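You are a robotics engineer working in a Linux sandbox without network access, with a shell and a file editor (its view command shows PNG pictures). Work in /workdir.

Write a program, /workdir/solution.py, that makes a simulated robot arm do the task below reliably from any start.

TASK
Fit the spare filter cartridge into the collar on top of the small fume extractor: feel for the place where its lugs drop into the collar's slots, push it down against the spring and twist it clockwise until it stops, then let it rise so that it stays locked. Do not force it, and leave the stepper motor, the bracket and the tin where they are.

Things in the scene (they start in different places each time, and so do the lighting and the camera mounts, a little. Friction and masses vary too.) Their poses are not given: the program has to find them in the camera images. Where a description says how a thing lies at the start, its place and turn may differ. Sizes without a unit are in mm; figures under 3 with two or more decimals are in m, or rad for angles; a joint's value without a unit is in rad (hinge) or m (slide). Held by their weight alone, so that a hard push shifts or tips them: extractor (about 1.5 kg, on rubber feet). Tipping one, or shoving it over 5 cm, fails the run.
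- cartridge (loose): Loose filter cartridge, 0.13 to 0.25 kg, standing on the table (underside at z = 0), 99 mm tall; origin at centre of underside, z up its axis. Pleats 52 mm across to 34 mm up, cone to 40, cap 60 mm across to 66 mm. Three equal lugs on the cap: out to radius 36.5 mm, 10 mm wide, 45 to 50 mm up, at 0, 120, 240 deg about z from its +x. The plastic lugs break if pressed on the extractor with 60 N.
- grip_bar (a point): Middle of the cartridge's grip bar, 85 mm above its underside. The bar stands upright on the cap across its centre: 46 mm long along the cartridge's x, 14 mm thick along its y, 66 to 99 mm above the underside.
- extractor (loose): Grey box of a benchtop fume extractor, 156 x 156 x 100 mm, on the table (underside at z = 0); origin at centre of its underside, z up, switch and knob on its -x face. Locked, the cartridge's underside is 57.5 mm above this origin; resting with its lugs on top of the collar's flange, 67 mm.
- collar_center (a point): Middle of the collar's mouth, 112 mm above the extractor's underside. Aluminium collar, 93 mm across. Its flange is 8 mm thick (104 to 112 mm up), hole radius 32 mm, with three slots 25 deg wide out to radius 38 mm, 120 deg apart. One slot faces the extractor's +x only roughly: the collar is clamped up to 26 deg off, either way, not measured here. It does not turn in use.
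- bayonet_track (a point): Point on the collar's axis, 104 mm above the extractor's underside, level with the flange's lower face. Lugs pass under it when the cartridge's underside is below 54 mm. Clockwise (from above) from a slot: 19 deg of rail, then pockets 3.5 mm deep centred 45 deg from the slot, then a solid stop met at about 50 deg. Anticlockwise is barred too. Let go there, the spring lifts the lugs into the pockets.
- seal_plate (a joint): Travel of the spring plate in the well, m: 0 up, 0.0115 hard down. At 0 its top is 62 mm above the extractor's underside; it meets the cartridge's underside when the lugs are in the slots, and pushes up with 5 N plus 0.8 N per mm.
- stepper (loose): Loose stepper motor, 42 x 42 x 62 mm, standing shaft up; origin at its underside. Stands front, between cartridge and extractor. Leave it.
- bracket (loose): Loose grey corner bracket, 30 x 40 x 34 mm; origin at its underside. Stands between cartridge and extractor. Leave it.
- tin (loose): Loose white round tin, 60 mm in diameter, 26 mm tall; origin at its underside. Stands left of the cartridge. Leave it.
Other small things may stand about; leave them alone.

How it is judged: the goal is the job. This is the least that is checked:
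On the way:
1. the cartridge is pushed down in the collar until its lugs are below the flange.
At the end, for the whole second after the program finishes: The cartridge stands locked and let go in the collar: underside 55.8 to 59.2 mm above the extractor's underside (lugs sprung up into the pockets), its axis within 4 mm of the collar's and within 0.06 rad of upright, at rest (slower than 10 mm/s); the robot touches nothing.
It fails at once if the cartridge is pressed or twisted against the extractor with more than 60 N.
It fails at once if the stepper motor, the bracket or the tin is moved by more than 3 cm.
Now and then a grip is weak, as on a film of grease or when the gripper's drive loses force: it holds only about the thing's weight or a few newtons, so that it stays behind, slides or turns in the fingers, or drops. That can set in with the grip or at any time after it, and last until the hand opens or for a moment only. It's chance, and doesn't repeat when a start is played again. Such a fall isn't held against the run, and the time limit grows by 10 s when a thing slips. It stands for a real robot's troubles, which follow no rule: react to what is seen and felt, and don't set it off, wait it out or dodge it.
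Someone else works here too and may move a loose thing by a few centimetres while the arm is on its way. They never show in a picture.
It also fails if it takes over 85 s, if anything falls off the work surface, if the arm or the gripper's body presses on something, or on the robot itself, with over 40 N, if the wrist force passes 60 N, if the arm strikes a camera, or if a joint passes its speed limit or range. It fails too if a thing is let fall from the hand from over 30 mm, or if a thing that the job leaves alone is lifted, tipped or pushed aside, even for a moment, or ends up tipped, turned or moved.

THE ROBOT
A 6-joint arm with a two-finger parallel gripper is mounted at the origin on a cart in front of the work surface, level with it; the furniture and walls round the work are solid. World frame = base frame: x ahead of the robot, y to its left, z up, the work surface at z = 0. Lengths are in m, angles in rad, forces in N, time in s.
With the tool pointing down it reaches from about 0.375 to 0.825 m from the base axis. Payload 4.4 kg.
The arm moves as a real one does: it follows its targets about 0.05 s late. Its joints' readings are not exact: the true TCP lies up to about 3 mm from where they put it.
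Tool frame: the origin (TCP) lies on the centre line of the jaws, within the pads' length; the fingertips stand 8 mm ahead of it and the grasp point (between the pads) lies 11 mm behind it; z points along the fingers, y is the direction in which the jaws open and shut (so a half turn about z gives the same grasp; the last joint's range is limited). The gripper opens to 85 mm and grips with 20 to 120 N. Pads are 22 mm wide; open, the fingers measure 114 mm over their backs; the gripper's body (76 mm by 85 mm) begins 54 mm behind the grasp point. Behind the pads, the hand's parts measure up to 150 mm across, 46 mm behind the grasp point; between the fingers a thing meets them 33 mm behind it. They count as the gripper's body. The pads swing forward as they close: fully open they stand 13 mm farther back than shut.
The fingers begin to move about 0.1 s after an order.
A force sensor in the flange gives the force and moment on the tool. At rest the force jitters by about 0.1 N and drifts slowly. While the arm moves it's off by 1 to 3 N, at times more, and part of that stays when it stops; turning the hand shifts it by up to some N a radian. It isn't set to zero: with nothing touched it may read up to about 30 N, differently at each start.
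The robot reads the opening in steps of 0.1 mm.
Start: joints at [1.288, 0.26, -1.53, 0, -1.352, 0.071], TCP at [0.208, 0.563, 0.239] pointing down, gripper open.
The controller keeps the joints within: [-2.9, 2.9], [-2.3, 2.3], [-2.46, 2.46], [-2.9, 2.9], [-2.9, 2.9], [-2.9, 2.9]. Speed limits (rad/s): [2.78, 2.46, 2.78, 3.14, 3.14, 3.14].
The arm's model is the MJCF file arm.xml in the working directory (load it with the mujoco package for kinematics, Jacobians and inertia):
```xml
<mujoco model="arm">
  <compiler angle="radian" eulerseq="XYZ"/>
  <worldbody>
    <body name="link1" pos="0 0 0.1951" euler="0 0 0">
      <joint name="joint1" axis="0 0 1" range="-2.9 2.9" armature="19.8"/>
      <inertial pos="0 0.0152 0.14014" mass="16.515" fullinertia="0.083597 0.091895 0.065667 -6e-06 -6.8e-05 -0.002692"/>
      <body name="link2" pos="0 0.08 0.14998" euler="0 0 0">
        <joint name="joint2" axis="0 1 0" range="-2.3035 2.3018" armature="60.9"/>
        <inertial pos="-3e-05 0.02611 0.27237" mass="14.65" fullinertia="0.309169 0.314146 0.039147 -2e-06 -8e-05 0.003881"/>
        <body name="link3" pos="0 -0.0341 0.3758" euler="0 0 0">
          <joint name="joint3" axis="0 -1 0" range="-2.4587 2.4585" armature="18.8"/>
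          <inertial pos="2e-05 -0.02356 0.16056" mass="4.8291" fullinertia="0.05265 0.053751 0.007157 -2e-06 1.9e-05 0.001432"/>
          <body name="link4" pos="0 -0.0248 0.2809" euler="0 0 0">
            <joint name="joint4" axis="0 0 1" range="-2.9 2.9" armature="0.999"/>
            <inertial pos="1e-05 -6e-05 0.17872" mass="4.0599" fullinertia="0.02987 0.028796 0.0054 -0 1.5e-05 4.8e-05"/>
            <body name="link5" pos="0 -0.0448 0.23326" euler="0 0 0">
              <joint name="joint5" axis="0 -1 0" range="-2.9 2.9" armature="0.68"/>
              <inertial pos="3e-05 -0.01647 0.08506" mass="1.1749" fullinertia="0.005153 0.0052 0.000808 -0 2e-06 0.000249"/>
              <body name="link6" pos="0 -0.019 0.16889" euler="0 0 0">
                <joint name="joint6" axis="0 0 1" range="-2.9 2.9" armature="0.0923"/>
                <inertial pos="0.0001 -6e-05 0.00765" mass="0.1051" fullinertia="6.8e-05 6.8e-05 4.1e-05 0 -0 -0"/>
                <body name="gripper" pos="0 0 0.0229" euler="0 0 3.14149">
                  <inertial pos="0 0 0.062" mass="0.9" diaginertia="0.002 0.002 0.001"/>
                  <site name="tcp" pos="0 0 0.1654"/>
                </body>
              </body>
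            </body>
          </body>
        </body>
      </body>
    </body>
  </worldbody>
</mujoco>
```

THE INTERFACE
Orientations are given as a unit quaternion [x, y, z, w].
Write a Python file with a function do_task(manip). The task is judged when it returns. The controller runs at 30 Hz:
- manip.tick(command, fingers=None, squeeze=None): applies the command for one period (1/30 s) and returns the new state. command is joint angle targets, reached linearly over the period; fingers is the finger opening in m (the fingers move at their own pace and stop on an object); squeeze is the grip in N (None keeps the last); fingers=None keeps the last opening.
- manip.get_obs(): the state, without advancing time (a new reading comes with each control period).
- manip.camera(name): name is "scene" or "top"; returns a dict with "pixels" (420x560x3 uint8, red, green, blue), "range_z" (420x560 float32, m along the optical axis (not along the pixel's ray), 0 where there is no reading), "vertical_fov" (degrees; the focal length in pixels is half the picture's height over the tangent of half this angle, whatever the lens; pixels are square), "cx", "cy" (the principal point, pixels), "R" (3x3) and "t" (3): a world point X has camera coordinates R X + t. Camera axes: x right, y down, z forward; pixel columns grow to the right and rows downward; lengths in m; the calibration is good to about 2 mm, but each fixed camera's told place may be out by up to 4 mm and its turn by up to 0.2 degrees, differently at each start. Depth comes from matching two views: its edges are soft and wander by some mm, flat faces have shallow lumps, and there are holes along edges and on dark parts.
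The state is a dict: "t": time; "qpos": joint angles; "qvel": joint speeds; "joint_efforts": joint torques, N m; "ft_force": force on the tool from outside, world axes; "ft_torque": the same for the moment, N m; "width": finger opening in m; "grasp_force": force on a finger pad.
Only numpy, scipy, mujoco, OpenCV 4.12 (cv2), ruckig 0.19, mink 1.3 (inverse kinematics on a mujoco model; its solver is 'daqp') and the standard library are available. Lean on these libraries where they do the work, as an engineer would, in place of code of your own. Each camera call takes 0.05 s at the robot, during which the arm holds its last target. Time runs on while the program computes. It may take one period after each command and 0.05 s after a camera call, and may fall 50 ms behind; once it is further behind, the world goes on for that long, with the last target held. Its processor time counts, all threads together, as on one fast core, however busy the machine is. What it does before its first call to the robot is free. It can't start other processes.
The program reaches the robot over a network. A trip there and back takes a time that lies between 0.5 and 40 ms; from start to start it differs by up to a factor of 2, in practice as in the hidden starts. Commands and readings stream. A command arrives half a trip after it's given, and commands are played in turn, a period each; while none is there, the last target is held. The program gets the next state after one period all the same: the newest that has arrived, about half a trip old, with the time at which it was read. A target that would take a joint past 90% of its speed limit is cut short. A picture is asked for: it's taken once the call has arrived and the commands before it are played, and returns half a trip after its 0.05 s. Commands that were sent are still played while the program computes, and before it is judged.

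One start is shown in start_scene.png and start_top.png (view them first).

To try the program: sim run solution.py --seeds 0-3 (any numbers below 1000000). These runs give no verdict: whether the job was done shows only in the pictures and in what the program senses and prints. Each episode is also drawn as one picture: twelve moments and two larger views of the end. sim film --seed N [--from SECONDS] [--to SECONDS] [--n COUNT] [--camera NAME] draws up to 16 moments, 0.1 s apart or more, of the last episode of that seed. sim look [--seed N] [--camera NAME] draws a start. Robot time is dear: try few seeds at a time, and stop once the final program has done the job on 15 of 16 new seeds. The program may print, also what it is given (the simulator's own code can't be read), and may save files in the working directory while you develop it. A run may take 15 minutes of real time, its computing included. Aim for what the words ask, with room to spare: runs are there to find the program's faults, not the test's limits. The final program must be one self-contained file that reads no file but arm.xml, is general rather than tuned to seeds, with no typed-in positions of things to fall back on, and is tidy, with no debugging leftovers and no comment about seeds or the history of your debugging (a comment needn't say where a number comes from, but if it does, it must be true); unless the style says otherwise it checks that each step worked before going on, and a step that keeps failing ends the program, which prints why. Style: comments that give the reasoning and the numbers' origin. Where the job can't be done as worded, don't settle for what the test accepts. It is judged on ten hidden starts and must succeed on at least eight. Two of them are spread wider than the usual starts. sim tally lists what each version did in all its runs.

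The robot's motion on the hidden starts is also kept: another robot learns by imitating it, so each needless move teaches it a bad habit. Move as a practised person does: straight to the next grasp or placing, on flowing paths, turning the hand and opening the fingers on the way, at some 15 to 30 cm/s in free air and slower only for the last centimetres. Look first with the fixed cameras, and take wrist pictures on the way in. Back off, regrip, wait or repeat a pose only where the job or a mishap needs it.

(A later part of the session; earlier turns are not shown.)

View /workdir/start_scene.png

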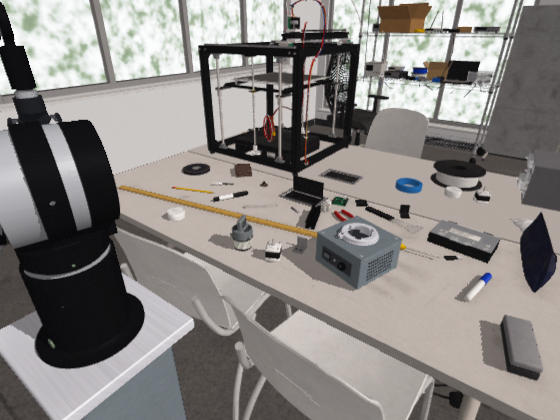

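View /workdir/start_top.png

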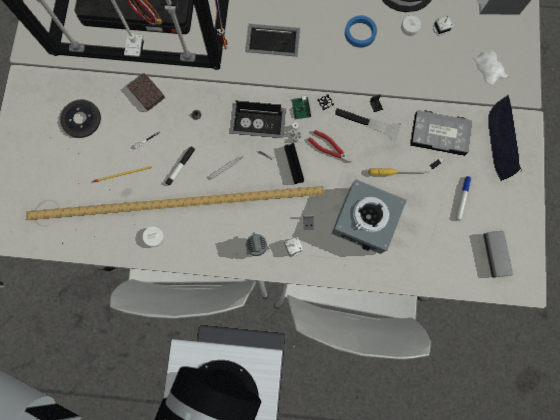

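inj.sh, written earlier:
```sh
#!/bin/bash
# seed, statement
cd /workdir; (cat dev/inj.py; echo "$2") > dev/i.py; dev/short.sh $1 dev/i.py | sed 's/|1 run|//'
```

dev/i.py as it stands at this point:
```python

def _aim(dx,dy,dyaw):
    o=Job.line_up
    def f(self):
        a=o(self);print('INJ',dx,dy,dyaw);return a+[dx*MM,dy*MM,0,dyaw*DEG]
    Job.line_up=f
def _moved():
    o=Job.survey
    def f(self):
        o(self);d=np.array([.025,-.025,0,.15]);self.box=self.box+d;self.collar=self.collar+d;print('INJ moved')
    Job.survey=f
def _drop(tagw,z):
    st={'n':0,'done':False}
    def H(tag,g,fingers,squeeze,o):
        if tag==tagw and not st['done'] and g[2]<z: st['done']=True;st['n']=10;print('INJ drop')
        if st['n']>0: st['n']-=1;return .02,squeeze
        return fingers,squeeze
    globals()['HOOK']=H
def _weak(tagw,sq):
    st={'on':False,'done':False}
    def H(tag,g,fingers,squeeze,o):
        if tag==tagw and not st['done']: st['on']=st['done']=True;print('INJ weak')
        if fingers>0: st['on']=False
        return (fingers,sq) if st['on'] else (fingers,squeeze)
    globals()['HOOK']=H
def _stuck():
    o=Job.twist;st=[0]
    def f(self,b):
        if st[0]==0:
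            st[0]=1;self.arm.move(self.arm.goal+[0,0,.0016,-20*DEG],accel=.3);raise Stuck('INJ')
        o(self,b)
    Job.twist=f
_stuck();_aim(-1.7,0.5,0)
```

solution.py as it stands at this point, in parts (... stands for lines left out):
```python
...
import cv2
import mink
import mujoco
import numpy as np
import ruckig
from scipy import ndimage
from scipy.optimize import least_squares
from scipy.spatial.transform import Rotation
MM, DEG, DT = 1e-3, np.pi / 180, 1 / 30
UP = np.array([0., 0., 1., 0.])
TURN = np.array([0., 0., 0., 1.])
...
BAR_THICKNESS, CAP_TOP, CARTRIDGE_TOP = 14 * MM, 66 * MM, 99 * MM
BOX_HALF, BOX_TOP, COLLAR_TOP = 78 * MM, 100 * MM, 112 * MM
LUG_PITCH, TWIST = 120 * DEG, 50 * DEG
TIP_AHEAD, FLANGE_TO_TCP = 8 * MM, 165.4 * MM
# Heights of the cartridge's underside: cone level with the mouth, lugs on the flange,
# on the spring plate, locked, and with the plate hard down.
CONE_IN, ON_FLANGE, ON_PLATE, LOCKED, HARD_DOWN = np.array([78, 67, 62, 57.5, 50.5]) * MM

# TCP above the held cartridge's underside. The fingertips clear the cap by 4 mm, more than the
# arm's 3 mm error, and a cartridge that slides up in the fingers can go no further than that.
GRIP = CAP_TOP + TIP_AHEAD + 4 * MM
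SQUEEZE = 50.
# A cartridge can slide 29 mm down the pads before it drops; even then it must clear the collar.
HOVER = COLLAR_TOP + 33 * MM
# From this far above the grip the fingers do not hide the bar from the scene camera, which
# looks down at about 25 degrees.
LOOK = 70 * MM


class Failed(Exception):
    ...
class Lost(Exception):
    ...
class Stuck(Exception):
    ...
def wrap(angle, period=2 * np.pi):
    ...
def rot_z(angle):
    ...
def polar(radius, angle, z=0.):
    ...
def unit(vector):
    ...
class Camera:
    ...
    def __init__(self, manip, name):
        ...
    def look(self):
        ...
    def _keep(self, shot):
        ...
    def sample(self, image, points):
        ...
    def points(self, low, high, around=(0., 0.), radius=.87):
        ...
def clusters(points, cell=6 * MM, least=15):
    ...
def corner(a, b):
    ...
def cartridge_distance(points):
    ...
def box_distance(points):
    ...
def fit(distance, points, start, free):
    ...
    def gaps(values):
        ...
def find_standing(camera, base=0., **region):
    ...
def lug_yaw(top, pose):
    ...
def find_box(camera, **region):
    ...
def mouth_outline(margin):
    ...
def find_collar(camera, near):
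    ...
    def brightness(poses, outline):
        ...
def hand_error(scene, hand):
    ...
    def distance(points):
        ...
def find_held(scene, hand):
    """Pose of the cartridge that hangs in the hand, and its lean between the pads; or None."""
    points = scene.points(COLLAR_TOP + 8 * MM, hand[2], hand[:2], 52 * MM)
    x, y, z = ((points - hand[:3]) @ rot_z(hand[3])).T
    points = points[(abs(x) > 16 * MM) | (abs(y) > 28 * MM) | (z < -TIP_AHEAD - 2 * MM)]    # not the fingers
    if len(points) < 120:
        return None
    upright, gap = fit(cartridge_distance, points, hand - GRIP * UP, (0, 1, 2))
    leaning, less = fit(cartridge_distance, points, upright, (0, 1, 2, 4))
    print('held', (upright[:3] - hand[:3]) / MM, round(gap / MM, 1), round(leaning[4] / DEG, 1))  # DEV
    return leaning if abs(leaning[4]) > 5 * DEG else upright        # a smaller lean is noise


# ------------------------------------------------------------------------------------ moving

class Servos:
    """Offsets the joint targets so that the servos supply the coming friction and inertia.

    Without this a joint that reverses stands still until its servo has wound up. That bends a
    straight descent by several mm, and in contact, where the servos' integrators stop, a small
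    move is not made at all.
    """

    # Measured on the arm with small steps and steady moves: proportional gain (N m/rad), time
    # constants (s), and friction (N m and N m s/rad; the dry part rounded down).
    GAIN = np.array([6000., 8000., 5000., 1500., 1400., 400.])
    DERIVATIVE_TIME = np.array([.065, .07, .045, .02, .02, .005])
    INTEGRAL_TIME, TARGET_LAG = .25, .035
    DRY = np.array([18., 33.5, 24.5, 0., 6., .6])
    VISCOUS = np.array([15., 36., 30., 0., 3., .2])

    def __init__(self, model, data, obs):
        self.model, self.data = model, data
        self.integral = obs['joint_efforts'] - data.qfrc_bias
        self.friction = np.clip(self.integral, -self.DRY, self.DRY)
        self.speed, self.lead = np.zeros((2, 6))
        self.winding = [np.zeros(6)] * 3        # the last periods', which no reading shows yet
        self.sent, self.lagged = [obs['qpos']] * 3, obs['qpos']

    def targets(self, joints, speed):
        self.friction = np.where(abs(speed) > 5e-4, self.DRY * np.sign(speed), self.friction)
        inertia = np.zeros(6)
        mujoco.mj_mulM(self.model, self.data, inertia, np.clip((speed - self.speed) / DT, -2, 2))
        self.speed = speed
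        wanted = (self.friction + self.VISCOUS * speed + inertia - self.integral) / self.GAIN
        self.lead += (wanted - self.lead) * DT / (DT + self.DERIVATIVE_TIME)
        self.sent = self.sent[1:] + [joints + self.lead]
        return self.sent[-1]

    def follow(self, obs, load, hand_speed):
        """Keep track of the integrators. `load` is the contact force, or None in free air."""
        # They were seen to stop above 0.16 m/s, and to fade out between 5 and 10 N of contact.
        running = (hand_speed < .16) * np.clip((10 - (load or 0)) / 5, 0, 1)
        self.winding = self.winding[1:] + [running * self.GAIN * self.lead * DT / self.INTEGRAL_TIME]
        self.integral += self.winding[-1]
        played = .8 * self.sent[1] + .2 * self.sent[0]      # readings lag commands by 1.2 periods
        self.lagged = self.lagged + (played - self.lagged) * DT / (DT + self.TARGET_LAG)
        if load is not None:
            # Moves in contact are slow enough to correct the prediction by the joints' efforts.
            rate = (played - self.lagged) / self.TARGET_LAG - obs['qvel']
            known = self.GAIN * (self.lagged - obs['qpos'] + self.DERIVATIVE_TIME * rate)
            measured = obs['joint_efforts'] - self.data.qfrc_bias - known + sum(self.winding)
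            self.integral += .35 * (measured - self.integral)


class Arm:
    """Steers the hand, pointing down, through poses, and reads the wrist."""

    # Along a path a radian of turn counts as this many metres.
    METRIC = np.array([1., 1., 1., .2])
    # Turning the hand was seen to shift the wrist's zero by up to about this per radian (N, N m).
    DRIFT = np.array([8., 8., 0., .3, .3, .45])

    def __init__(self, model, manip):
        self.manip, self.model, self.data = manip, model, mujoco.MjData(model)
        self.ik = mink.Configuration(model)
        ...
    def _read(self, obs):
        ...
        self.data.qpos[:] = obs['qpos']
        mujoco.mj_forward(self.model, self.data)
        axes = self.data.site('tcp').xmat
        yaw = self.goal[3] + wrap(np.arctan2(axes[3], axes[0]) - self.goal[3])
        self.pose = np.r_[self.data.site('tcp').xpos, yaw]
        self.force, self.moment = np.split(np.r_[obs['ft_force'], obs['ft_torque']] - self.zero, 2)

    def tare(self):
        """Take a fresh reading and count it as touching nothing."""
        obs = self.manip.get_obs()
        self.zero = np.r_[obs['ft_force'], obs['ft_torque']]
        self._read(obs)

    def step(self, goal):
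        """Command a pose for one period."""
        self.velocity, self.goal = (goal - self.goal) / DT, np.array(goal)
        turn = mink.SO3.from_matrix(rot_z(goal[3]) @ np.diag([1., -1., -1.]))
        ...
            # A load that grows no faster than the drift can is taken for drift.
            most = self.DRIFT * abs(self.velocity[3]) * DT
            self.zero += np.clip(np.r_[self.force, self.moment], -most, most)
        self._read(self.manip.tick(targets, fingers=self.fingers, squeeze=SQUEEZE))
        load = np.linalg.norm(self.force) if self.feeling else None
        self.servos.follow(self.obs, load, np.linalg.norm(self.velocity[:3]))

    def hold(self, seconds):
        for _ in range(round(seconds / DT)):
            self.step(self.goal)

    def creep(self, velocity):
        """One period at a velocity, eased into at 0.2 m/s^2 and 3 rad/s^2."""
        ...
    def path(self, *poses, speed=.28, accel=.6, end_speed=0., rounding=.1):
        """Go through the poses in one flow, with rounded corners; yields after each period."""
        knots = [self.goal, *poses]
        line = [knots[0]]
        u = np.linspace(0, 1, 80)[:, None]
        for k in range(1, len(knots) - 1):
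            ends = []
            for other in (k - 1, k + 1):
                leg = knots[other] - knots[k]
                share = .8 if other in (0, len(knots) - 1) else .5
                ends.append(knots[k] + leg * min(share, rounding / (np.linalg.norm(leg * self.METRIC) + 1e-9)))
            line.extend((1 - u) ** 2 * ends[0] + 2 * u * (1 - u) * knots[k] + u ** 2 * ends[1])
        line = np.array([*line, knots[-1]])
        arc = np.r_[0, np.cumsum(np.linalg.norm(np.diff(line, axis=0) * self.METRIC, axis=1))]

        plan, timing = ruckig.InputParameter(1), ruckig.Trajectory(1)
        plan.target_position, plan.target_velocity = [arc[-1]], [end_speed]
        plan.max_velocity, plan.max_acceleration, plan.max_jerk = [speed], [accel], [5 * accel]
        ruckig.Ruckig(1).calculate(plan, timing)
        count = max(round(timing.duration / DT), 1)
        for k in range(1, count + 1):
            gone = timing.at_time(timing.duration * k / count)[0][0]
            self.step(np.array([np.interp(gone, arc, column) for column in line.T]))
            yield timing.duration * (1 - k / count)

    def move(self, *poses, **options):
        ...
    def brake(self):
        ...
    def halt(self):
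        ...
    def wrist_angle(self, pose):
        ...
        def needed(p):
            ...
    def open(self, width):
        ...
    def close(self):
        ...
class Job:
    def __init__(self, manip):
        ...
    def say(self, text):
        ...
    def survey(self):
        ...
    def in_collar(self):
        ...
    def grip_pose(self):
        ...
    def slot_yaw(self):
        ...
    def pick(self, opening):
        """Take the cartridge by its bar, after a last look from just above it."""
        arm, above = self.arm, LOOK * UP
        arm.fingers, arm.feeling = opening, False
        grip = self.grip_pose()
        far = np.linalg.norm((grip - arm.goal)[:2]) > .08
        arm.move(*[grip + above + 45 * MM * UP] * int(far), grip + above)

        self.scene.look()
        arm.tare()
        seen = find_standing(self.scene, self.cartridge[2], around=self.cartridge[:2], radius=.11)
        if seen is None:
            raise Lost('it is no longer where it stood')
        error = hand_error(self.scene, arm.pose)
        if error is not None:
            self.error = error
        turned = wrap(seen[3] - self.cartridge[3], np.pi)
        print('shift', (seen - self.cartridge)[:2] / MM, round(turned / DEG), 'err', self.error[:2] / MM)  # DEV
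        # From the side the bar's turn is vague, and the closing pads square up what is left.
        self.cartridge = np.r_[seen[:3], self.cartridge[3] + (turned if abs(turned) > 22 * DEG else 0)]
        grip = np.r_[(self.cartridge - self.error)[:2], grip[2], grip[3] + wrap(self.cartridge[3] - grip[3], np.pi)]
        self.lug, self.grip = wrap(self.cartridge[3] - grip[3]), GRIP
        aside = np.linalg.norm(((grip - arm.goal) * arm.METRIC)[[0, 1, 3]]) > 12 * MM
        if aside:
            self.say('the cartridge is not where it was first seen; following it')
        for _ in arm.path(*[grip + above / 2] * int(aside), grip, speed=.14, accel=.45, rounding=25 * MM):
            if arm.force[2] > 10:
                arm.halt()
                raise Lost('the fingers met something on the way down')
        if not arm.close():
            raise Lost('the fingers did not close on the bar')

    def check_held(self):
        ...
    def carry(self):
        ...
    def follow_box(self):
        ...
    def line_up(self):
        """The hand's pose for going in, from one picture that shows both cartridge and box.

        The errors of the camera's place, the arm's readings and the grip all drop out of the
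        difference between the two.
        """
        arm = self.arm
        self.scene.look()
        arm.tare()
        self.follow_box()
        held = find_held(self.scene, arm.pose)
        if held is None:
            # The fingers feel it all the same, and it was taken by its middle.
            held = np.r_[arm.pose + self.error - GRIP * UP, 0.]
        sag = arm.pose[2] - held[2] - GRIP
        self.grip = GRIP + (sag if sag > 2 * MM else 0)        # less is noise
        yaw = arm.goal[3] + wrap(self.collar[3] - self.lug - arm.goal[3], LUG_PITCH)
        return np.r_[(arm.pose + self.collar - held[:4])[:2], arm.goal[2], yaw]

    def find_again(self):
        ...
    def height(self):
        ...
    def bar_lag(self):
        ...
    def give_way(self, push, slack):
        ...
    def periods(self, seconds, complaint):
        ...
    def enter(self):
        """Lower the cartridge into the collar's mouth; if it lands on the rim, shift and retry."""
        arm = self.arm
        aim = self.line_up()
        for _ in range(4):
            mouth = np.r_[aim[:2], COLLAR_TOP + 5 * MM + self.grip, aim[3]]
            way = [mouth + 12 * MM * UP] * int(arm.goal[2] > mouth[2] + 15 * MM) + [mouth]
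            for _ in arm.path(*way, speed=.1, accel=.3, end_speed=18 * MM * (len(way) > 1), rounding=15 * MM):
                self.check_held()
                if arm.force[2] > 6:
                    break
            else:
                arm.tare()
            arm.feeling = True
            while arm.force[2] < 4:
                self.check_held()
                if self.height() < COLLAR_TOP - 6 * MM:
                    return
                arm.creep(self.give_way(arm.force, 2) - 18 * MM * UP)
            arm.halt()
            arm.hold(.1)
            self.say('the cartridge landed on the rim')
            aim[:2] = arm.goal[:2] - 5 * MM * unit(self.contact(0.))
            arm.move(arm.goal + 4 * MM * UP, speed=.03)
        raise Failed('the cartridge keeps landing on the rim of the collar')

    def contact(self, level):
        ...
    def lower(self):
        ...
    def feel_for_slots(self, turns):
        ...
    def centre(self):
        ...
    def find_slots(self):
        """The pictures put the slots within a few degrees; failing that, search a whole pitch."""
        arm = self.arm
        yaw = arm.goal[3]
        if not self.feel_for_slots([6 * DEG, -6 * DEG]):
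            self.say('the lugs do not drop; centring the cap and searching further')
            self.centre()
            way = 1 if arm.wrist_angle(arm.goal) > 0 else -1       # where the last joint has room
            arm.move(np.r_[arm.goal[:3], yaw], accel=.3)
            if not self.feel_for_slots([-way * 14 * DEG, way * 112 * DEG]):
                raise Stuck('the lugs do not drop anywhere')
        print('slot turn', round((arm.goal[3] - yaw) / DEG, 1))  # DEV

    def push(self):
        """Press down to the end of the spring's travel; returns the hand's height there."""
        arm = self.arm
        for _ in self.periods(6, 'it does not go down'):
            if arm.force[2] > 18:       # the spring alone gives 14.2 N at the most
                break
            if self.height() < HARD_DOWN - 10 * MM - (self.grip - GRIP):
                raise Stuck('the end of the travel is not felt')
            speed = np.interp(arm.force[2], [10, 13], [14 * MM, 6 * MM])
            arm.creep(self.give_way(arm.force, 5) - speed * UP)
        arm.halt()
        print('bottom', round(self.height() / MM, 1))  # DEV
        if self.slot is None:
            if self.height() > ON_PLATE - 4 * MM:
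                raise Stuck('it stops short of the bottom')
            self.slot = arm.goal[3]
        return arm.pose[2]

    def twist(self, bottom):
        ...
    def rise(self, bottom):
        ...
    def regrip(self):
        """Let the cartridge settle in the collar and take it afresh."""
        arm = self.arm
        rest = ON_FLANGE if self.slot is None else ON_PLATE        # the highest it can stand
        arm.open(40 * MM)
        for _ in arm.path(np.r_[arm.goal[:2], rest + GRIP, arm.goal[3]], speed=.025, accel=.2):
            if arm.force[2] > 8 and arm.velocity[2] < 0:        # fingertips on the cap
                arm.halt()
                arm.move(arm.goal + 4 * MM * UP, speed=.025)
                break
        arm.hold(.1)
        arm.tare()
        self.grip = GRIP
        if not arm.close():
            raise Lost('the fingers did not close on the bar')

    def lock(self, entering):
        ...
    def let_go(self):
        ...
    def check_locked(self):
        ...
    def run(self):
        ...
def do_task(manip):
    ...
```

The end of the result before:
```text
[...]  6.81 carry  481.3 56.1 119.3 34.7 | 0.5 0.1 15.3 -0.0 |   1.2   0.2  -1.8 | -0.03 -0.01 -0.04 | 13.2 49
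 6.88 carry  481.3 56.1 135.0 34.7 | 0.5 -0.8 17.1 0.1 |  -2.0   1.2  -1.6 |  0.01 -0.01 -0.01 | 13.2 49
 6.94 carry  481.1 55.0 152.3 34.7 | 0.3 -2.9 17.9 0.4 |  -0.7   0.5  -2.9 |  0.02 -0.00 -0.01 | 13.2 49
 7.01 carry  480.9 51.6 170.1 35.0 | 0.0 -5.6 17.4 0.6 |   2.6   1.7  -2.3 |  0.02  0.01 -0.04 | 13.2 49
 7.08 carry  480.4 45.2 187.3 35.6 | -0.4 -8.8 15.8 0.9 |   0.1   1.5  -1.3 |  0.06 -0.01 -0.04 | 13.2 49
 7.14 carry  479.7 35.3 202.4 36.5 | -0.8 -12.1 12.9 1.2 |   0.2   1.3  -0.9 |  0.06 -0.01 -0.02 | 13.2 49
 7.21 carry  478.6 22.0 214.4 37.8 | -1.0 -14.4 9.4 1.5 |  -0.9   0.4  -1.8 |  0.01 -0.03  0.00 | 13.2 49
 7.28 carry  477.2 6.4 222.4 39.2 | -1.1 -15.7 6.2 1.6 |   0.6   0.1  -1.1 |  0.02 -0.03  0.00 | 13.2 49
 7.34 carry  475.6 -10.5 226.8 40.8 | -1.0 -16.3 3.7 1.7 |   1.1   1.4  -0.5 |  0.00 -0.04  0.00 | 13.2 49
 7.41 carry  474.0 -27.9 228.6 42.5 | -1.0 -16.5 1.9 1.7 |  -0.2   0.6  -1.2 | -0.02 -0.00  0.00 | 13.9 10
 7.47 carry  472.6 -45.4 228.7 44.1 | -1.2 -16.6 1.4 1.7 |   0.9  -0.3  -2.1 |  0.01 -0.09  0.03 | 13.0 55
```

```bash
cd /workdir; python - <<'E'
s=open('solution.py').read()
def rep(a,b):
    global s
    assert s.count(a)==1,(a,s.count(a)); s=s.replace(a,b)
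rep('''    def tare(self):
        """Take a fresh reading and count it as touching nothing."""
        obs = self.manip.get_obs()
        self.zero = np.r_[obs['ft_force'], obs['ft_torque']]
''','''    def tare(self, weight=0.):
        """Count the present reading as touching nothing, but for a weight yet to be taken up."""
        obs = self.manip.get_obs()
        self.zero = np.r_[obs['ft_force'] - [0, 0, weight], obs['ft_torque']]
''')
rep('''        arm.hold(.1)
        arm.tare()
        self.grip = GRIP''','''        arm.hold(.1)
        arm.tare(WEIGHT)
        self.grip = GRIP''')
rep('''        self.scene.look()
        arm.tare()
        seen = find_standing''','''        self.scene.look()
        arm.tare(WEIGHT)
        seen = find_standing''')
rep("SQUEEZE = 50.\n","SQUEEZE = 50.       # N; on 22 mm pads that holds 1.1 N m, enough to feel the stop\nWEIGHT = 1.9        # N, the middle of the cartridge's range\n")
rep("            if arm.force[2] > 10:\n                arm.halt()\n                raise Lost('the fingers met","            if arm.force[2] > WEIGHT + 8:\n                arm.halt()\n                raise Lost('the fingers met")
rep('''            speed = np.interp(arm.force[2], [10, 13], [14 * MM, 6 * MM])
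''','''            speed = np.interp(arm.force[2], [9, 12.5], [14 * MM, 6 * MM])
            if arm.pose[2] - arm.goal[2] > 2.3 * MM:
                speed = 2.5 * MM        # an arm that falls behind would catch up with a bump
''')
rep("[6 * DEG, -6 * DEG]","[8 * DEG, -8 * DEG]")
open('solution.py','w').write(s)
E
dev/inj.sh 48 '_stuck();_aim(-1.7,0.5,0)'; dev/inj.sh 49 '_drop("lower",.172)'; dev/inj.sh 50 '_aim(2,0,-9)'; sed -n '/^class Job/,$p' solution.py
```

```text
seed 48: ran (22.25 s)| peaks : {'wrist_N': 22.21, 'joint_speed': 0.22}; upsets: ['cartridge was moved 16 mm at 1.7 s']| shift [7.2 6.8] -1 err [-0.9 -3.1]| 2.8 s the cartridge is not where it was first seen; following it| box [-0. 0.2 0. 0. ]| held [ -0.1 -0.1 -78.3] 2.0 -2.7| INJ -1.7 0.5 0| guided [0. 0.]| slot turn 0.0| bottom 49.7| 14.7 s INJ; letting it settle| bottom 58.3| 18.7 s stop felt 50 degrees from the slots| final [-0.4 -1.2] 57.9| 20.9 s its underside is seen 57.9 mm up| 20.9 s LOCKED| log 80862 minF 0 low grip 14.8-20.9 n=67
seed 49: ran (21.4 s)| peaks : {'wrist_N': 20.73, 'joint_speed': 0.22}; upsets: ['cartridge was moved 26 mm at 2.0 s']| shift [-0.5 21.9] 5 err [-3.9 0.4]| 2.7 s the cartridge is not where it was first seen; following it| box [ 0. -0.6 0. 0.2]| held [ -5. 1.2 -78.7] 1.9 -0.7| INJ drop| 11.1 s it is borne sooner than it should be; letting it settle| slot turn 0.0| bottom 46.6| 17.8 s stop felt 51 degrees from the slots| final [-1. -0.7] 58.5| 20.0 s its underside is seen 58.5 mm up| 20.0 s LOCKED| log 116677 minF 0 low grip 9.7-20.0 n=265
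seed 50: ran (28.03 s)| peaks : {'wrist_N': 25.17, 'joint_speed': 0.23}| shift [-1.1 -3.9] -10 err [-2.1 0.7]| box [-0.2 0.2 0. 0.4]| held [ -1.7 1.2 -78.5] 1.9 -1.9| INJ 2 0 -9| guided [-0.2 -0. ]| 14.0 s the lugs do not drop; centring the cap and searching further| walls [464.8 460.5]| walls [-344.5 -348.5]| slot turn 6.0| bottom 50.0| 24.5 s stop felt 47 degrees from the slots| final [-0.9 -2. ] 59.0| 26.6 s its underside is seen 59.0 mm up| 26.6 s LOCKED| log 115227 minF 0 low grip 25.7-26.6 n=29
class Job:
    def __init__(self, manip):
        model = mujoco.MjModel.from_xml_path('arm.xml')
        self.arm = Arm(model, manip)
        self.top, self.scene = Camera(manip, 'top'), Camera(manip, 'scene')
        # Places are kept as the scene camera sees them; less `error` they are places for the arm.
        self.cartridge = self.collar = self.box = self.error = None
        self.lug = 0.           # yaw of a lug from the hand's x axis: nought or a half turn
        self.grip = GRIP        # TCP above the cartridge's underside
        self.slot = None        # the hand's yaw when the lugs went through the slots

    def say(self, text):
        print(f"{self.arm.obs['t']:5.1f} s  {text}")

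    # Finding and fetching the cartridge.

    def survey(self):
        """Find the collar and the cartridge; the top camera shows best how they are turned."""
        box = find_box(self.top)
        if box is None:
            raise Failed('the extractor is not to be seen')
        collar, clarity = find_collar(self.top, box)
        self.box = find_box(self.scene, around=box[:2], radius=.16)
        if clarity < .4 or self.box is None:
            raise Failed('the collar is not to be seen')
        self.collar = np.r_[find_collar(self.scene, self.box)[0][:3], collar[3]]
        # Each camera's place is a few mm out; until the hand is seen, split the difference.
        self.error = (self.collar - collar) / 2
        cartridge = find_standing(self.top)
        if cartridge is None:
            raise Failed('no standing cartridge is to be seen')
        self.cartridge = np.r_[cartridge[:3], lug_yaw(self.top, cartridge)] + 2 * self.error

    def in_collar(self):
        """Whether the cartridge was in the collar, not on the table, when last seen standing."""
        return self.cartridge[2] > 0

    def grip_pose(self):
        """Of the two ways round to take the bar, the one that keeps the last joint mid-range."""
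        pose = self.cartridge - self.error + GRIP * UP
        if self.in_collar():        # there the hand is turned the right way round already
            pose[3] = self.arm.goal[3] + wrap(pose[3] - self.arm.goal[3], np.pi)
        else:
            pose[3] += np.pi * round(self.arm.wrist_angle(pose) / np.pi)
        return pose

    def slot_yaw(self):
        """The hand's yaw nearest to its present one that puts the lugs over the slots."""
        now = self.arm.goal[3]
        options = now + wrap(self.collar[3] - self.lug - now, LUG_PITCH) + LUG_PITCH * np.arange(-1, 2)
        # Leave the last joint (range 2.9) room for the twist and for a search before it.
        options = [yaw for yaw in options if -2.5 < self.arm.wrist_angle(np.r_[self.collar[:3], yaw]) < 1.5]
        return min(options, key=lambda yaw: abs(yaw - now))

    def pick(self, opening):
        """Take the cartridge by its bar, after a last look from just above it."""
        arm, above = self.arm, LOOK * UP
        arm.fingers, arm.feeling = opening, False
        grip = self.grip_pose()
        far = np.linalg.norm((grip - arm.goal)[:2]) > .08
        arm.move(*[grip + above + 45 * MM * UP] * int(far), grip + above)

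        self.scene.look()
        arm.tare(WEIGHT)
        seen = find_standing(self.scene, self.cartridge[2], around=self.cartridge[:2], radius=.11)
        if seen is None:
            raise Lost('it is no longer where it stood')
        error = hand_error(self.scene, arm.pose)
        if error is not None:
            self.error = error
        turned = wrap(seen[3] - self.cartridge[3], np.pi)
        print('shift', (seen - self.cartridge)[:2] / MM, round(turned / DEG), 'err', self.error[:2] / MM)  # DEV
        # From the side the bar's turn is vague, and the closing pads square up what is left.
        self.cartridge = np.r_[seen[:3], self.cartridge[3] + (turned if abs(turned) > 22 * DEG else 0)]
        grip = np.r_[(self.cartridge - self.error)[:2], grip[2], grip[3] + wrap(self.cartridge[3] - grip[3], np.pi)]
        self.lug, self.grip = wrap(self.cartridge[3] - grip[3]), GRIP
        aside = np.linalg.norm(((grip - arm.goal) * arm.METRIC)[[0, 1, 3]]) > 12 * MM
        if aside:
            self.say('the cartridge is not where it was first seen; following it')
        for _ in arm.path(*[grip + above / 2] * int(aside), grip, speed=.14, accel=.45, rounding=25 * MM):
            if arm.force[2] > WEIGHT + 8:
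                arm.halt()
                raise Lost('the fingers met something on the way down')
        if not arm.close():
            raise Lost('the fingers did not close on the bar')

    def check_held(self):
        if self.arm.obs['width'] < BAR_THICKNESS - 5 * MM:
            self.arm.brake()
            raise Lost('it slipped out of the fingers')

    def carry(self):
        """Lift straight up, clear of the things that stand about, and swing over the collar."""
        arm = self.arm
        hover = np.r_[(self.collar - self.error)[:2], HOVER + GRIP, self.slot_yaw()]
        start = arm.goal.copy()
        lifted = np.r_[start[:2], max(hover[2], start[2]) + 10 * MM, start[3]]
        for _ in range(3):
            slack = 0
            for _ in arm.path(lifted, hover):
                self.check_held()
                slack = slack + 1 if arm.obs['grasp_force'] < .6 * SQUEEZE else 0
                if slack >= 3 and arm.goal[2] < start[2] + 30 * MM:
                    break
            else:
                return
            self.say('the grip has gone slack; setting the cartridge down to take it afresh')
            arm.brake()
            for _ in arm.path(start, speed=.04):
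                self.check_held()
                if arm.force[2] > 8:
                    arm.halt()
                    break
            arm.open(30 * MM)
            arm.move(start, speed=.05)
            if not arm.close():
                break
        raise Lost('the fingers get no grip on the bar')

    def follow_box(self):
        """Allow for the extractor's having been moved since the first look."""
        box = find_box(self.scene, around=self.box[:2], radius=.2)
        if box is None:
            raise Failed('the extractor is no longer to be seen')
        shift = box - self.box
        shift[3] = wrap(shift[3], np.pi / 2)
        print('box', shift / [MM, MM, MM, DEG])  # DEV
        if np.linalg.norm(shift[:2]) > 2 * MM or abs(shift[3]) > 2 * DEG:
            self.say('the extractor has been moved')
            self.box, self.collar = self.box + shift, self.collar + shift

    def line_up(self):
        """The hand's pose for going in, from one picture that shows both cartridge and box.

        The errors of the camera's place, the arm's readings and the grip all drop out of the
        difference between the two.
        """
        arm = self.arm
        self.scene.look()
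        arm.tare()
        self.follow_box()
        held = find_held(self.scene, arm.pose)
        if held is None:
            # The fingers feel it all the same, and it was taken by its middle.
            held = np.r_[arm.pose + self.error - GRIP * UP, 0.]
        sag = arm.pose[2] - held[2] - GRIP
        self.grip = GRIP + (sag if sag > 2 * MM else 0)        # less is noise
        yaw = arm.goal[3] + wrap(self.collar[3] - self.lug - arm.goal[3], LUG_PITCH)
        return np.r_[(arm.pose + self.collar - held[:4])[:2], arm.goal[2], yaw]

    def find_again(self):
        """After a miss or a slip: back off upwards and see where the cartridge has come to rest."""
        arm = self.arm
        arm.feeling = False
        arm.open(46 * MM)
        over_box = np.linalg.norm((arm.goal - self.collar)[:2]) < .15
        clear = (ON_FLANGE if over_box else 0) + GRIP + LOOK
        arm.move(np.r_[arm.goal[:2], max(arm.goal[2], clear), arm.goal[3]], speed=.15)
        for _ in range(3):
            self.scene.look()
            self.follow_box()
            seen = find_standing(self.scene, ON_FLANGE, around=self.collar[:2], radius=40 * MM)
            if seen is None:
                seen = find_standing(self.scene)
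            if seen is not None:
                # The lug is most likely at the same end of the bar as before.
                was = arm.goal[3] + self.lug
                self.cartridge = np.r_[seen[:3], was + wrap(seen[3] - was, np.pi)]
                return
            arm.hold(.5)        # it may still be rocking
        raise Failed('the cartridge is not to be seen standing; it has probably fallen over')

    # Fitting it, by feel.

    def height(self):
        """Height of the cartridge's underside, if it has not slid in the fingers."""
        return self.arm.pose[2] - self.grip

    def bar_lag(self):
        """How far the bar stands askew between the 22 mm wide pads."""
        return np.arcsin(np.clip((self.arm.obs['width'] - BAR_THICKNESS) / (22 * MM), 0, 1))

    def give_way(self, push, slack):
        """Sideways velocity that yields to a push of more than `slack` newtons."""
        return np.r_[unit(push[:2]) * np.clip(np.linalg.norm(push[:2]) - slack, 0, 6) * 1.2 * MM, 0, 0]

    def periods(self, seconds, complaint):
        """Paces a feeling loop, which must not lose the cartridge or go on for ever."""
        for _ in range(round(seconds / DT)):
            self.check_held()
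            yield
        raise Stuck(complaint)

    def enter(self):
        """Lower the cartridge into the collar's mouth; if it lands on the rim, shift and retry."""
        arm = self.arm
        aim = self.line_up()
        for _ in range(4):
            mouth = np.r_[aim[:2], COLLAR_TOP + 5 * MM + self.grip, aim[3]]
            way = [mouth + 12 * MM * UP] * int(arm.goal[2] > mouth[2] + 15 * MM) + [mouth]
            for _ in arm.path(*way, speed=.1, accel=.3, end_speed=18 * MM * (len(way) > 1), rounding=15 * MM):
                self.check_held()
                if arm.force[2] > 6:
                    break
            else:
                arm.tare()
            arm.feeling = True
            while arm.force[2] < 4:
                self.check_held()
                if self.height() < COLLAR_TOP - 6 * MM:
                    return
                arm.creep(self.give_way(arm.force, 2) - 18 * MM * UP)
            arm.halt()
            arm.hold(.1)
            self.say('the cartridge landed on the rim')
            aim[:2] = arm.goal[:2] - 5 * MM * unit(self.contact(0.))
            arm.move(arm.goal + 4 * MM * UP, speed=.03)
        raise Failed('the cartridge keeps landing on the rim of the collar')

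    def contact(self, level):
        """Where on the cartridge, off its axis, it is borne, `level` above its underside."""
        force, moment = self.arm.force, self.arm.moment
        lever = FLANGE_TO_TCP + self.grip - level
        return np.array([-moment[1] - lever * force[0], moment[0] - lever * force[1]]) / max(force[2], 1.)

    def lower(self):
        """Go on down until the cap is in the mouth, letting the cone guide the hand."""
        arm = self.arm
        start, loaded = arm.goal[:2].copy(), 0.
        for _ in self.periods(6, 'it jams in the mouth'):
            if self.height() < ON_FLANGE + 3 * MM:
                break
            loaded = loaded + DT if arm.force[2] > 5 else 0.
            # Only the cone may bear it here, and only until the hand has given way.
            if loaded > (0 if self.height() > CONE_IN + 4 * MM else 1) or arm.force[2] > 16:
                arm.halt()
                raise Stuck('it is borne sooner than it should be')
            speed = np.interp(self.height(), np.array([71, 80, 88]) * MM, np.array([9, 16, 32]) * MM)
            arm.creep(self.give_way(arm.force, 1.5) - speed * np.clip((7 - arm.force[2]) / 5, 0, 1) * UP)
        guided = arm.goal[:2] - start
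        print('guided', guided / MM)  # DEV
        if np.linalg.norm(guided) > .2 * MM:
            # The cone leaves the cap against the wall, 2 mm from the middle of the mouth.
            arm.move(arm.goal + np.r_[unit(guided) * 1.5 * MM, 0, 0], accel=.1)

    def feel_for_slots(self, turns):
        """Press lightly; while the lugs ride on the flange, turn through `turns` until they drop."""
        arm = self.arm
        targets, riding = list(arm.goal[3] + np.array(turns)), False
        heading = np.sign(turns[0])
        for _ in self.periods(18, 'it neither rests on the flange nor goes down'):
            if self.height() < ON_PLATE - 2.5 * MM:
                return True
            press = arm.force[2]
            # Clearly more than the spring's 5 N plus 0.8 N per mm can give at this height.
            if not riding and press > 7.5 + 800 * max(ON_PLATE + MM - self.height(), 0):
                riding = True
                arm.halt()
            elif riding and press < 1.5:
                riding = False
            velocity = self.give_way(arm.force, 4)
            if not riding:
                velocity[2] = -7 * MM
            elif abs(arm.moment[2]) > .4:
                # Only the wall of a slot stops the turn like this.
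                arm.move(arm.pose * TURN + arm.goal * (1 - TURN) - heading * 3 * DEG * TURN, accel=.3)
                return True
            else:
                if (targets[0] - arm.goal[3]) * heading <= 0:
                    targets.pop(0)
                    heading = -heading
                    if not targets:
                        return False
                velocity[2:] = (press - np.clip(press, 5, 11)) * .3 * MM, heading * 10 * DEG
            arm.creep(velocity)

    def centre(self):
        """Lift the lugs off the flange and find the middle of the mouth from its walls."""
        arm = self.arm
        arm.move(arm.goal + 1.5 * MM * UP, accel=.1)
        arm.hold(.2)
        arm.tare()
        for axis in (0, 1):
            walls = []
            for sign in (1, -1):
                for _ in self.periods(2, 'no wall is felt round the cap'):
                    if sign * arm.force[axis] < -2:
                        break
                    arm.creep(sign * 6 * MM * np.eye(4)[axis])
                walls.append(arm.pose[axis])
            print('walls', np.array(walls) / MM)  # DEV
            middle = arm.goal.copy()
            middle[axis] = np.mean(walls)
            arm.move(middle, accel=.1)

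    def find_slots(self):
        """The pictures put the slots within a few degrees; failing that, search a whole pitch."""
        arm = self.arm
        yaw = arm.goal[3]
        if not self.feel_for_slots([8 * DEG, -8 * DEG]):
            self.say('the lugs do not drop; centring the cap and searching further')
            self.centre()
            way = 1 if arm.wrist_angle(arm.goal) > 0 else -1       # where the last joint has room
            arm.move(np.r_[arm.goal[:3], yaw], accel=.3)
            if not self.feel_for_slots([-way * 14 * DEG, way * 112 * DEG]):
                raise Stuck('the lugs do not drop anywhere')
        print('slot turn', round((arm.goal[3] - yaw) / DEG, 1))  # DEV

    def push(self):
        """Press down to the end of the spring's travel; returns the hand's height there."""
        arm = self.arm
        for _ in self.periods(6, 'it does not go down'):
            if arm.force[2] > 18:       # the spring alone gives 14.2 N at the most
                break
            if self.height() < HARD_DOWN - 10 * MM - (self.grip - GRIP):
                raise Stuck('the end of the travel is not felt')
            speed = np.interp(arm.force[2], [9, 12.5], [14 * MM, 6 * MM])
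            if arm.pose[2] - arm.goal[2] > 2.3 * MM:
                speed = 2.5 * MM        # an arm that falls behind would catch up with a bump
            arm.creep(self.give_way(arm.force, 5) - speed * UP)
        arm.halt()
        print('bottom', round(self.height() / MM, 1))  # DEV
        if self.slot is None:
            if self.height() > ON_PLATE - 4 * MM:
                raise Stuck('it stops short of the bottom')
            self.slot = arm.goal[3]
        return arm.pose[2]

    def twist(self, bottom):
        """Turn clockwise until the stop is felt."""
        arm = self.arm
        # The lugs pass under the flange in the lowest 3.5 mm of travel: keep to the middle of it.
        level = bottom + 1.6 * MM
        lever = FLANGE_TO_TCP + self.grip - 50 * MM
        for _ in self.periods(8, 'it does not turn'):
            # At the stop a firm grip feels a moment, and a weak one is prised open.
            if arm.moment[2] > .4 or self.bar_lag() > 3 * DEG:
                break
            turned = self.slot - arm.goal[3]
            if turned > TWIST + 15 * DEG:
                self.slot = None
                raise Stuck('no stop is felt')
            # Slowly where a lug can meet a wall: on leaving the slot and at the stop.
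            rate = np.interp(turned, np.array([4, 10, 34, 44]) * DEG, np.array([14, 40, 40, 9]) * DEG)
            # Turning the hand shifts the force reading, so the side load is read off the moments.
            push = np.array([-arm.moment[1], arm.moment[0]]) / lever
            rise = np.clip((level - arm.goal[2]) * 8, -6 * MM, 6 * MM)
            arm.creep(self.give_way(push, 4) + rise * UP - rate * TURN)
        stop = arm.pose[3] + self.bar_lag()
        self.say(f'stop felt {(self.slot - stop) / DEG:.0f} degrees from the slots')
        # Ease off the stop, towards the middle of the pockets.
        arm.move(np.r_[arm.goal[:3], stop + 3 * DEG], accel=.4)
        if self.slot - stop < TWIST - 8 * DEG:
            raise Stuck('it stops short of the pockets')

    def rise(self, bottom):
        """Follow the spring up past the rail's level, which only the pockets allow."""
        arm = self.arm
        # Stop 1.5 mm short of the pockets' roof, so as not to pull at the extractor.
        for _ in arm.path(np.r_[arm.goal[:2], bottom + LOCKED - HARD_DOWN - 1.5 * MM, arm.goal[3]], speed=10 * MM):
            if arm.force[2] < 0:
                arm.halt()
                raise Stuck('the lugs do not rise into the pockets')

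    def regrip(self):
        """Let the cartridge settle in the collar and take it afresh."""
        arm = self.arm
        rest = ON_FLANGE if self.slot is None else ON_PLATE        # the highest it can stand
        arm.open(40 * MM)
        for _ in arm.path(np.r_[arm.goal[:2], rest + GRIP, arm.goal[3]], speed=.025, accel=.2):
            if arm.force[2] > 8 and arm.velocity[2] < 0:        # fingertips on the cap
                arm.halt()
                arm.move(arm.goal + 4 * MM * UP, speed=.025)
                break
        arm.hold(.1)
        arm.tare(WEIGHT)
        self.grip = GRIP
        if not arm.close():
            raise Lost('the fingers did not close on the bar')

    def lock(self, entering):
        """From the mouth of the collar to the pockets, with a fresh grip after each hitch."""
        self.arm.feeling = True
        for attempt in range(4):
            try:
                if attempt:
                    self.regrip()
                elif entering:
                    self.lower()
                if self.slot is None:
                    self.find_slots()
                bottom = self.push()
                self.twist(bottom)
                self.rise(bottom)
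                return
            except Stuck as hitch:
                self.say(f'{hitch}; letting it settle')
                reason = hitch
        self.let_go()
        raise Failed(f'the cartridge cannot be locked: {reason}')

    def let_go(self):
        arm = self.arm
        arm.open(34 * MM)
        arm.feeling = False
        arm.move(np.r_[arm.goal[:2], ON_FLANGE + GRIP + 45 * MM, arm.goal[3]], speed=.18)

    def check_locked(self):
        """Let go, only the pockets keep the cartridge below the spring plate's resting level."""
        self.scene.look()
        points = self.scene.points(COLLAR_TOP + 5 * MM, ON_FLANGE + CARTRIDGE_TOP + 5 * MM, self.collar[:2], 36 * MM)
        seen = fit(cartridge_distance, points, [*self.collar[:2], LOCKED, self.arm.goal[3]], (0, 1, 2))[0]
        print('final', (seen[:2] - self.collar[:2]) / MM, round(seen[2] / MM, 1))  # DEV
        self.say(f'its underside is seen {seen[2] / MM:.1f} mm up')
        if seen[2] > ON_PLATE - .5 * MM:        # this height reads 0.6 mm high, give or take 1 mm
            self.slot = None
            raise Lost('it has not stayed down')

    def run(self):
        self.survey()
        for attempt in range(4):
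            try:
                if attempt:
                    self.find_again()
                self.pick(opening=46 * MM if attempt else 60 * MM)
                outside = not self.in_collar()
                if outside:
                    self.carry()
                    self.enter()
                self.lock(outside)
                self.let_go()
                self.check_locked()
                self.say('the cartridge is locked in the collar')
                return
            except Lost as mishap:
                self.say(f'cartridge not in hand: {mishap}')
                reason = mishap
        raise Failed(f'the cartridge is lost again and again: {reason}')


def do_task(manip):
    try:
        Job(manip).run()
    except Failed as reason:
        print('Stopped:', reason)
```

```bash
cd /workdir; cp solution.py dev/v2.py; sed -i '/# DEV$/d' solution.py; python - <<'E'
s=open('solution.py').read()
def rep(a,b):
    global s
    assert s.count(a)==1,(a,s.count(a)); s=s.replace(a,b)
rep('''    upright, gap = fit(cartridge_distance, points, hand - GRIP * UP, (0, 1, 2))
    leaning, less = fit(cartridge_distance, points, upright, (0, 1, 2, 4))
''','''    upright = fit(cartridge_distance, points, hand - GRIP * UP, (0, 1, 2))[0]
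    leaning = fit(cartridge_distance, points, upright, (0, 1, 2, 4))[0]
''')
rep('''        far = np.linalg.norm((grip - arm.goal)[:2]) > .08
        arm.move(*[grip + above + 45 * MM * UP] * int(far), grip + above)
''','''        way = [grip + above]
        if np.linalg.norm((grip - arm.goal)[:2]) > .08:         # from afar, curve in from above
            way.insert(0, grip + above + 45 * MM * UP)
        arm.move(*way)
''')
rep('''        aside = np.linalg.norm(((grip - arm.goal) * arm.METRIC)[[0, 1, 3]]) > 12 * MM
        if aside:
            self.say('the cartridge is not where it was first seen; following it')
        for _ in arm.path(*[grip + above / 2] * int(aside), grip, speed=.14, accel=.45, rounding=25 * MM):
''','''        way = [grip]
        if np.linalg.norm(((grip - arm.goal) * arm.METRIC)[[0, 1, 3]]) > 12 * MM:
            self.say('the cartridge is not where it was first seen; following it')
            way.insert(0, grip + above / 2)     # be over the bar before the fingertips reach it
        for _ in arm.path(*way, speed=.14, accel=.45, rounding=25 * MM):
''')
rep('''        aim = self.line_up()
        for _ in range(4):
            mouth = np.r_[aim[:2], COLLAR_TOP + 5 * MM + self.grip, aim[3]]
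            way = [mouth + 12 * MM * UP] * int(arm.goal[2] > mouth[2] + 15 * MM) + [mouth]
            for _ in arm.path(*way, speed=.1, accel=.3, end_speed=18 * MM * (len(way) > 1), rounding=15 * MM):
''','''        aim = self.line_up()
        touch = 18 * MM         # per second: slow enough to stop on the rim within 30 N
        for _ in range(4):
            mouth = np.r_[aim[:2], COLLAR_TOP + 5 * MM + self.grip, aim[3]]
            if arm.goal[2] > mouth[2] + 15 * MM:
                way = arm.path(mouth + 12 * MM * UP, mouth, speed=.1, accel=.3, end_speed=touch, rounding=15 * MM)
            else:
                way = arm.path(mouth, speed=.1, accel=.3)
            for _ in way:
''')
rep("- 18 * MM * UP)","- touch * UP)")
rep("unit(self.contact(0.))","unit(self.contact())")
rep('''    def contact(self, level):
        """Where on the cartridge, off its axis, it is borne, `level` above its underside."""''','''    def contact(self):
        """Where the cartridge's underside is borne, seen from its axis."""''')
rep("self.grip - level\n","self.grip\n")
rep('''arm.move(arm.pose * TURN + arm.goal * (1 - TURN) - heading * 3 * DEG * TURN, accel=.3)''','''arm.move(np.r_[arm.goal[:3], arm.pose[3] - heading * 3 * DEG], accel=.3)''')
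rep('''        """Let go, only the pockets keep the cartridge below the spring plate's resting level."""''','''        """Once it is let go, only the lugs can keep the cartridge below the plate's resting level."""''')
rep("# this height reads 0.6 mm high, give or take 1 mm","# depth gives this height to about 2 mm")
rep("lever = FLANGE_TO_TCP + self.grip - 50 * MM","lever = FLANGE_TO_TCP + self.grip - 50 * MM      # from the wrist's sensor to the lugs")
rep('''            yield timing.duration * (1 - k / count)''','''            yield''')
rep('''    def hold(self, seconds):''','''    def hold(self, seconds):''')
rep('''    """Steers the hand, pointing down, through poses, and reads the wrist."""''','''    """Steers the hand, pointing down, through poses, and reads the wrist.

    `goal` is the pose last commanded and `pose` the one last read. `feeling` is set while the
    hand moves slowly and may be in contact.
    """''')
open('solution.py','w').write(s)
E
python -m pyflakes solution.py 2>&1 | head; awk 'length>115' solution.py; wc -l solution.py
sim run solution.py --seeds 100-115 | grep -v -E 'printed:|drawn' | sed -E 's/\(forces smoothed.*limit\)//; s/ +/ /g' | tr '\n' '|' | sed 's/|seed/\nseed/g'
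```

```text
            self.ik.integrate_inplace(mink.solve_ik(self.ik, [self.task], 1., 'daqp', 1e-8, limits=self.limits), 1.)
        grip = np.r_[(self.cartridge - self.error)[:2], grip[2], grip[3] + wrap(self.cartridge[3] - grip[3], np.pi)]
        points = self.scene.points(COLLAR_TOP + 5 * MM, ON_FLANGE + CARTRIDGE_TOP + 5 * MM, self.collar[:2], 36 * MM)
916 solution.py
seed 100: ran (18.87 s)| peaks : {'wrist_N': 22.76, 'joint_speed': 0.23}| 15.3 s stop felt 49 degrees from the slots| 17.5 s its underside is seen 58.1 mm up| 17.5 s the cartridge is locked in the collar
seed 101: ran (19.25 s)| peaks : {'wrist_N': 24.72, 'joint_speed': 0.23}| 15.7 s stop felt 51 degrees from the slots| 17.9 s its underside is seen 58.0 mm up| 17.9 s the cartridge is locked in the collar
seed 102: ran (18.94 s)| peaks : {'wrist_N': 26.2, 'joint_speed': 0.28}; upsets: ['cartridge was moved 26 mm at 1.9 s']| 2.9 s the cartridge is not where it was first seen; following it| 15.4 s stop felt 50 degrees from the slots| 17.6 s its underside is seen 58.1 mm up| 17.6 s the cartridge is locked in the collar
seed 103: ran (18.92 s)| peaks : {'wrist_N': 23.11, 'joint_speed': 0.26}; upsets: ['cartridge was moved 18 mm at 2.3 s']| 3.3 s the cartridge is not where it was first seen; following it| 15.4 s stop felt 51 degrees from the slots| 17.5 s its underside is seen 58.9 mm up| 17.5 s the cartridge is locked in the collar
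seed 104: ran (19.37 s)| peaks : {'wrist_N': 23.61, 'joint_speed': 0.22}| 15.8 s stop felt 51 degrees from the slots| 18.0 s its underside is seen 56.7 mm up| 18.0 s the cartridge is locked in the collar
seed 105: ran (19.8 s)| peaks : {'wrist_N': 20.82, 'joint_speed': 0.3}; upsets: ['cartridge was moved 29 mm at 2.3 s']| 3.0 s the cartridge is not where it was first seen; following it| 16.3 s stop felt 49 degrees from the slots| 18.4 s its underside is seen 58.6 mm up| 18.4 s the cartridge is locked in the collar
seed 106: ran (20.0 s)| peaks : {'wrist_N': 24.75, 'joint_speed': 0.25}| 16.4 s stop felt 49 degrees from the slots| 18.6 s its underside is seen 58.6 mm up| 18.6 s the cartridge is locked in the collar
seed 107: ran (20.0 s)| peaks : {'wrist_N': 22.41, 'joint_speed': 0.23}| 16.4 s stop felt 50 degrees from the slots| 18.6 s its underside is seen 57.8 mm up| 18.6 s the cartridge is locked in the collar
seed 108: ran (18.97 s)| peaks : {'wrist_N': 24.91, 'joint_speed': 0.22}; upsets: ['cartridge was moved 27 mm at 1.9 s']| 2.9 s the cartridge is not where it was first seen; following it| 15.4 s stop felt 50 degrees from the slots| 17.6 s its underside is seen 58.0 mm up| 17.6 s the cartridge is locked in the collar
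seed 109: ran (19.12 s)| peaks : {'wrist_N': 23.09, 'joint_speed': 0.23}| 15.6 s stop felt 50 degrees from the slots| 17.7 s its underside is seen 57.8 mm up| 17.7 s the cartridge is locked in the collar
seed 110: ran (19.26 s)| peaks : {'wrist_N': 23.39, 'joint_speed': 0.37}| 15.7 s stop felt 51 degrees from the slots| 17.9 s its underside is seen 57.4 mm up| 17.9 s the cartridge is locked in the collar
seed 111: ran (18.68 s)| peaks : {'wrist_N': 24.45, 'joint_speed': 0.27}| 15.1 s stop felt 49 degrees from the slots| 17.3 s its underside is seen 57.7 mm up| 17.3 s the cartridge is locked in the collar
seed 112: ran (19.0 s)| peaks : {'wrist_N': 22.84, 'joint_speed': 0.3}| 15.5 s stop felt 50 degrees from the slots| 17.6 s its underside is seen 58.2 mm up| 17.6 s the cartridge is locked in the collar
seed 113: ran (19.03 s)| peaks : {'wrist_N': 25.0, 'joint_speed': 0.24}| 15.5 s stop felt 50 degrees from the slots| 17.7 s its underside is seen 58.4 mm up| 17.7 s the cartridge is locked in the collar
seed 114: ran (19.37 s)| peaks : {'wrist_N': 21.85, 'joint_speed': 0.24}| 15.8 s stop felt 50 degrees from the slots| 18.0 s its underside is seen 59.0 mm up| 18.0 s the cartridge is locked in the collar
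seed 115: ran (19.53 s)| peaks : {'wrist_N': 23.48, 'joint_speed': 0.24}| 16.0 s stop felt 50 degrees from the slots| 18.1 s its underside is seen 59.3 mm up| 18.1 s the cartridge is locked in the collar|16 run|
```

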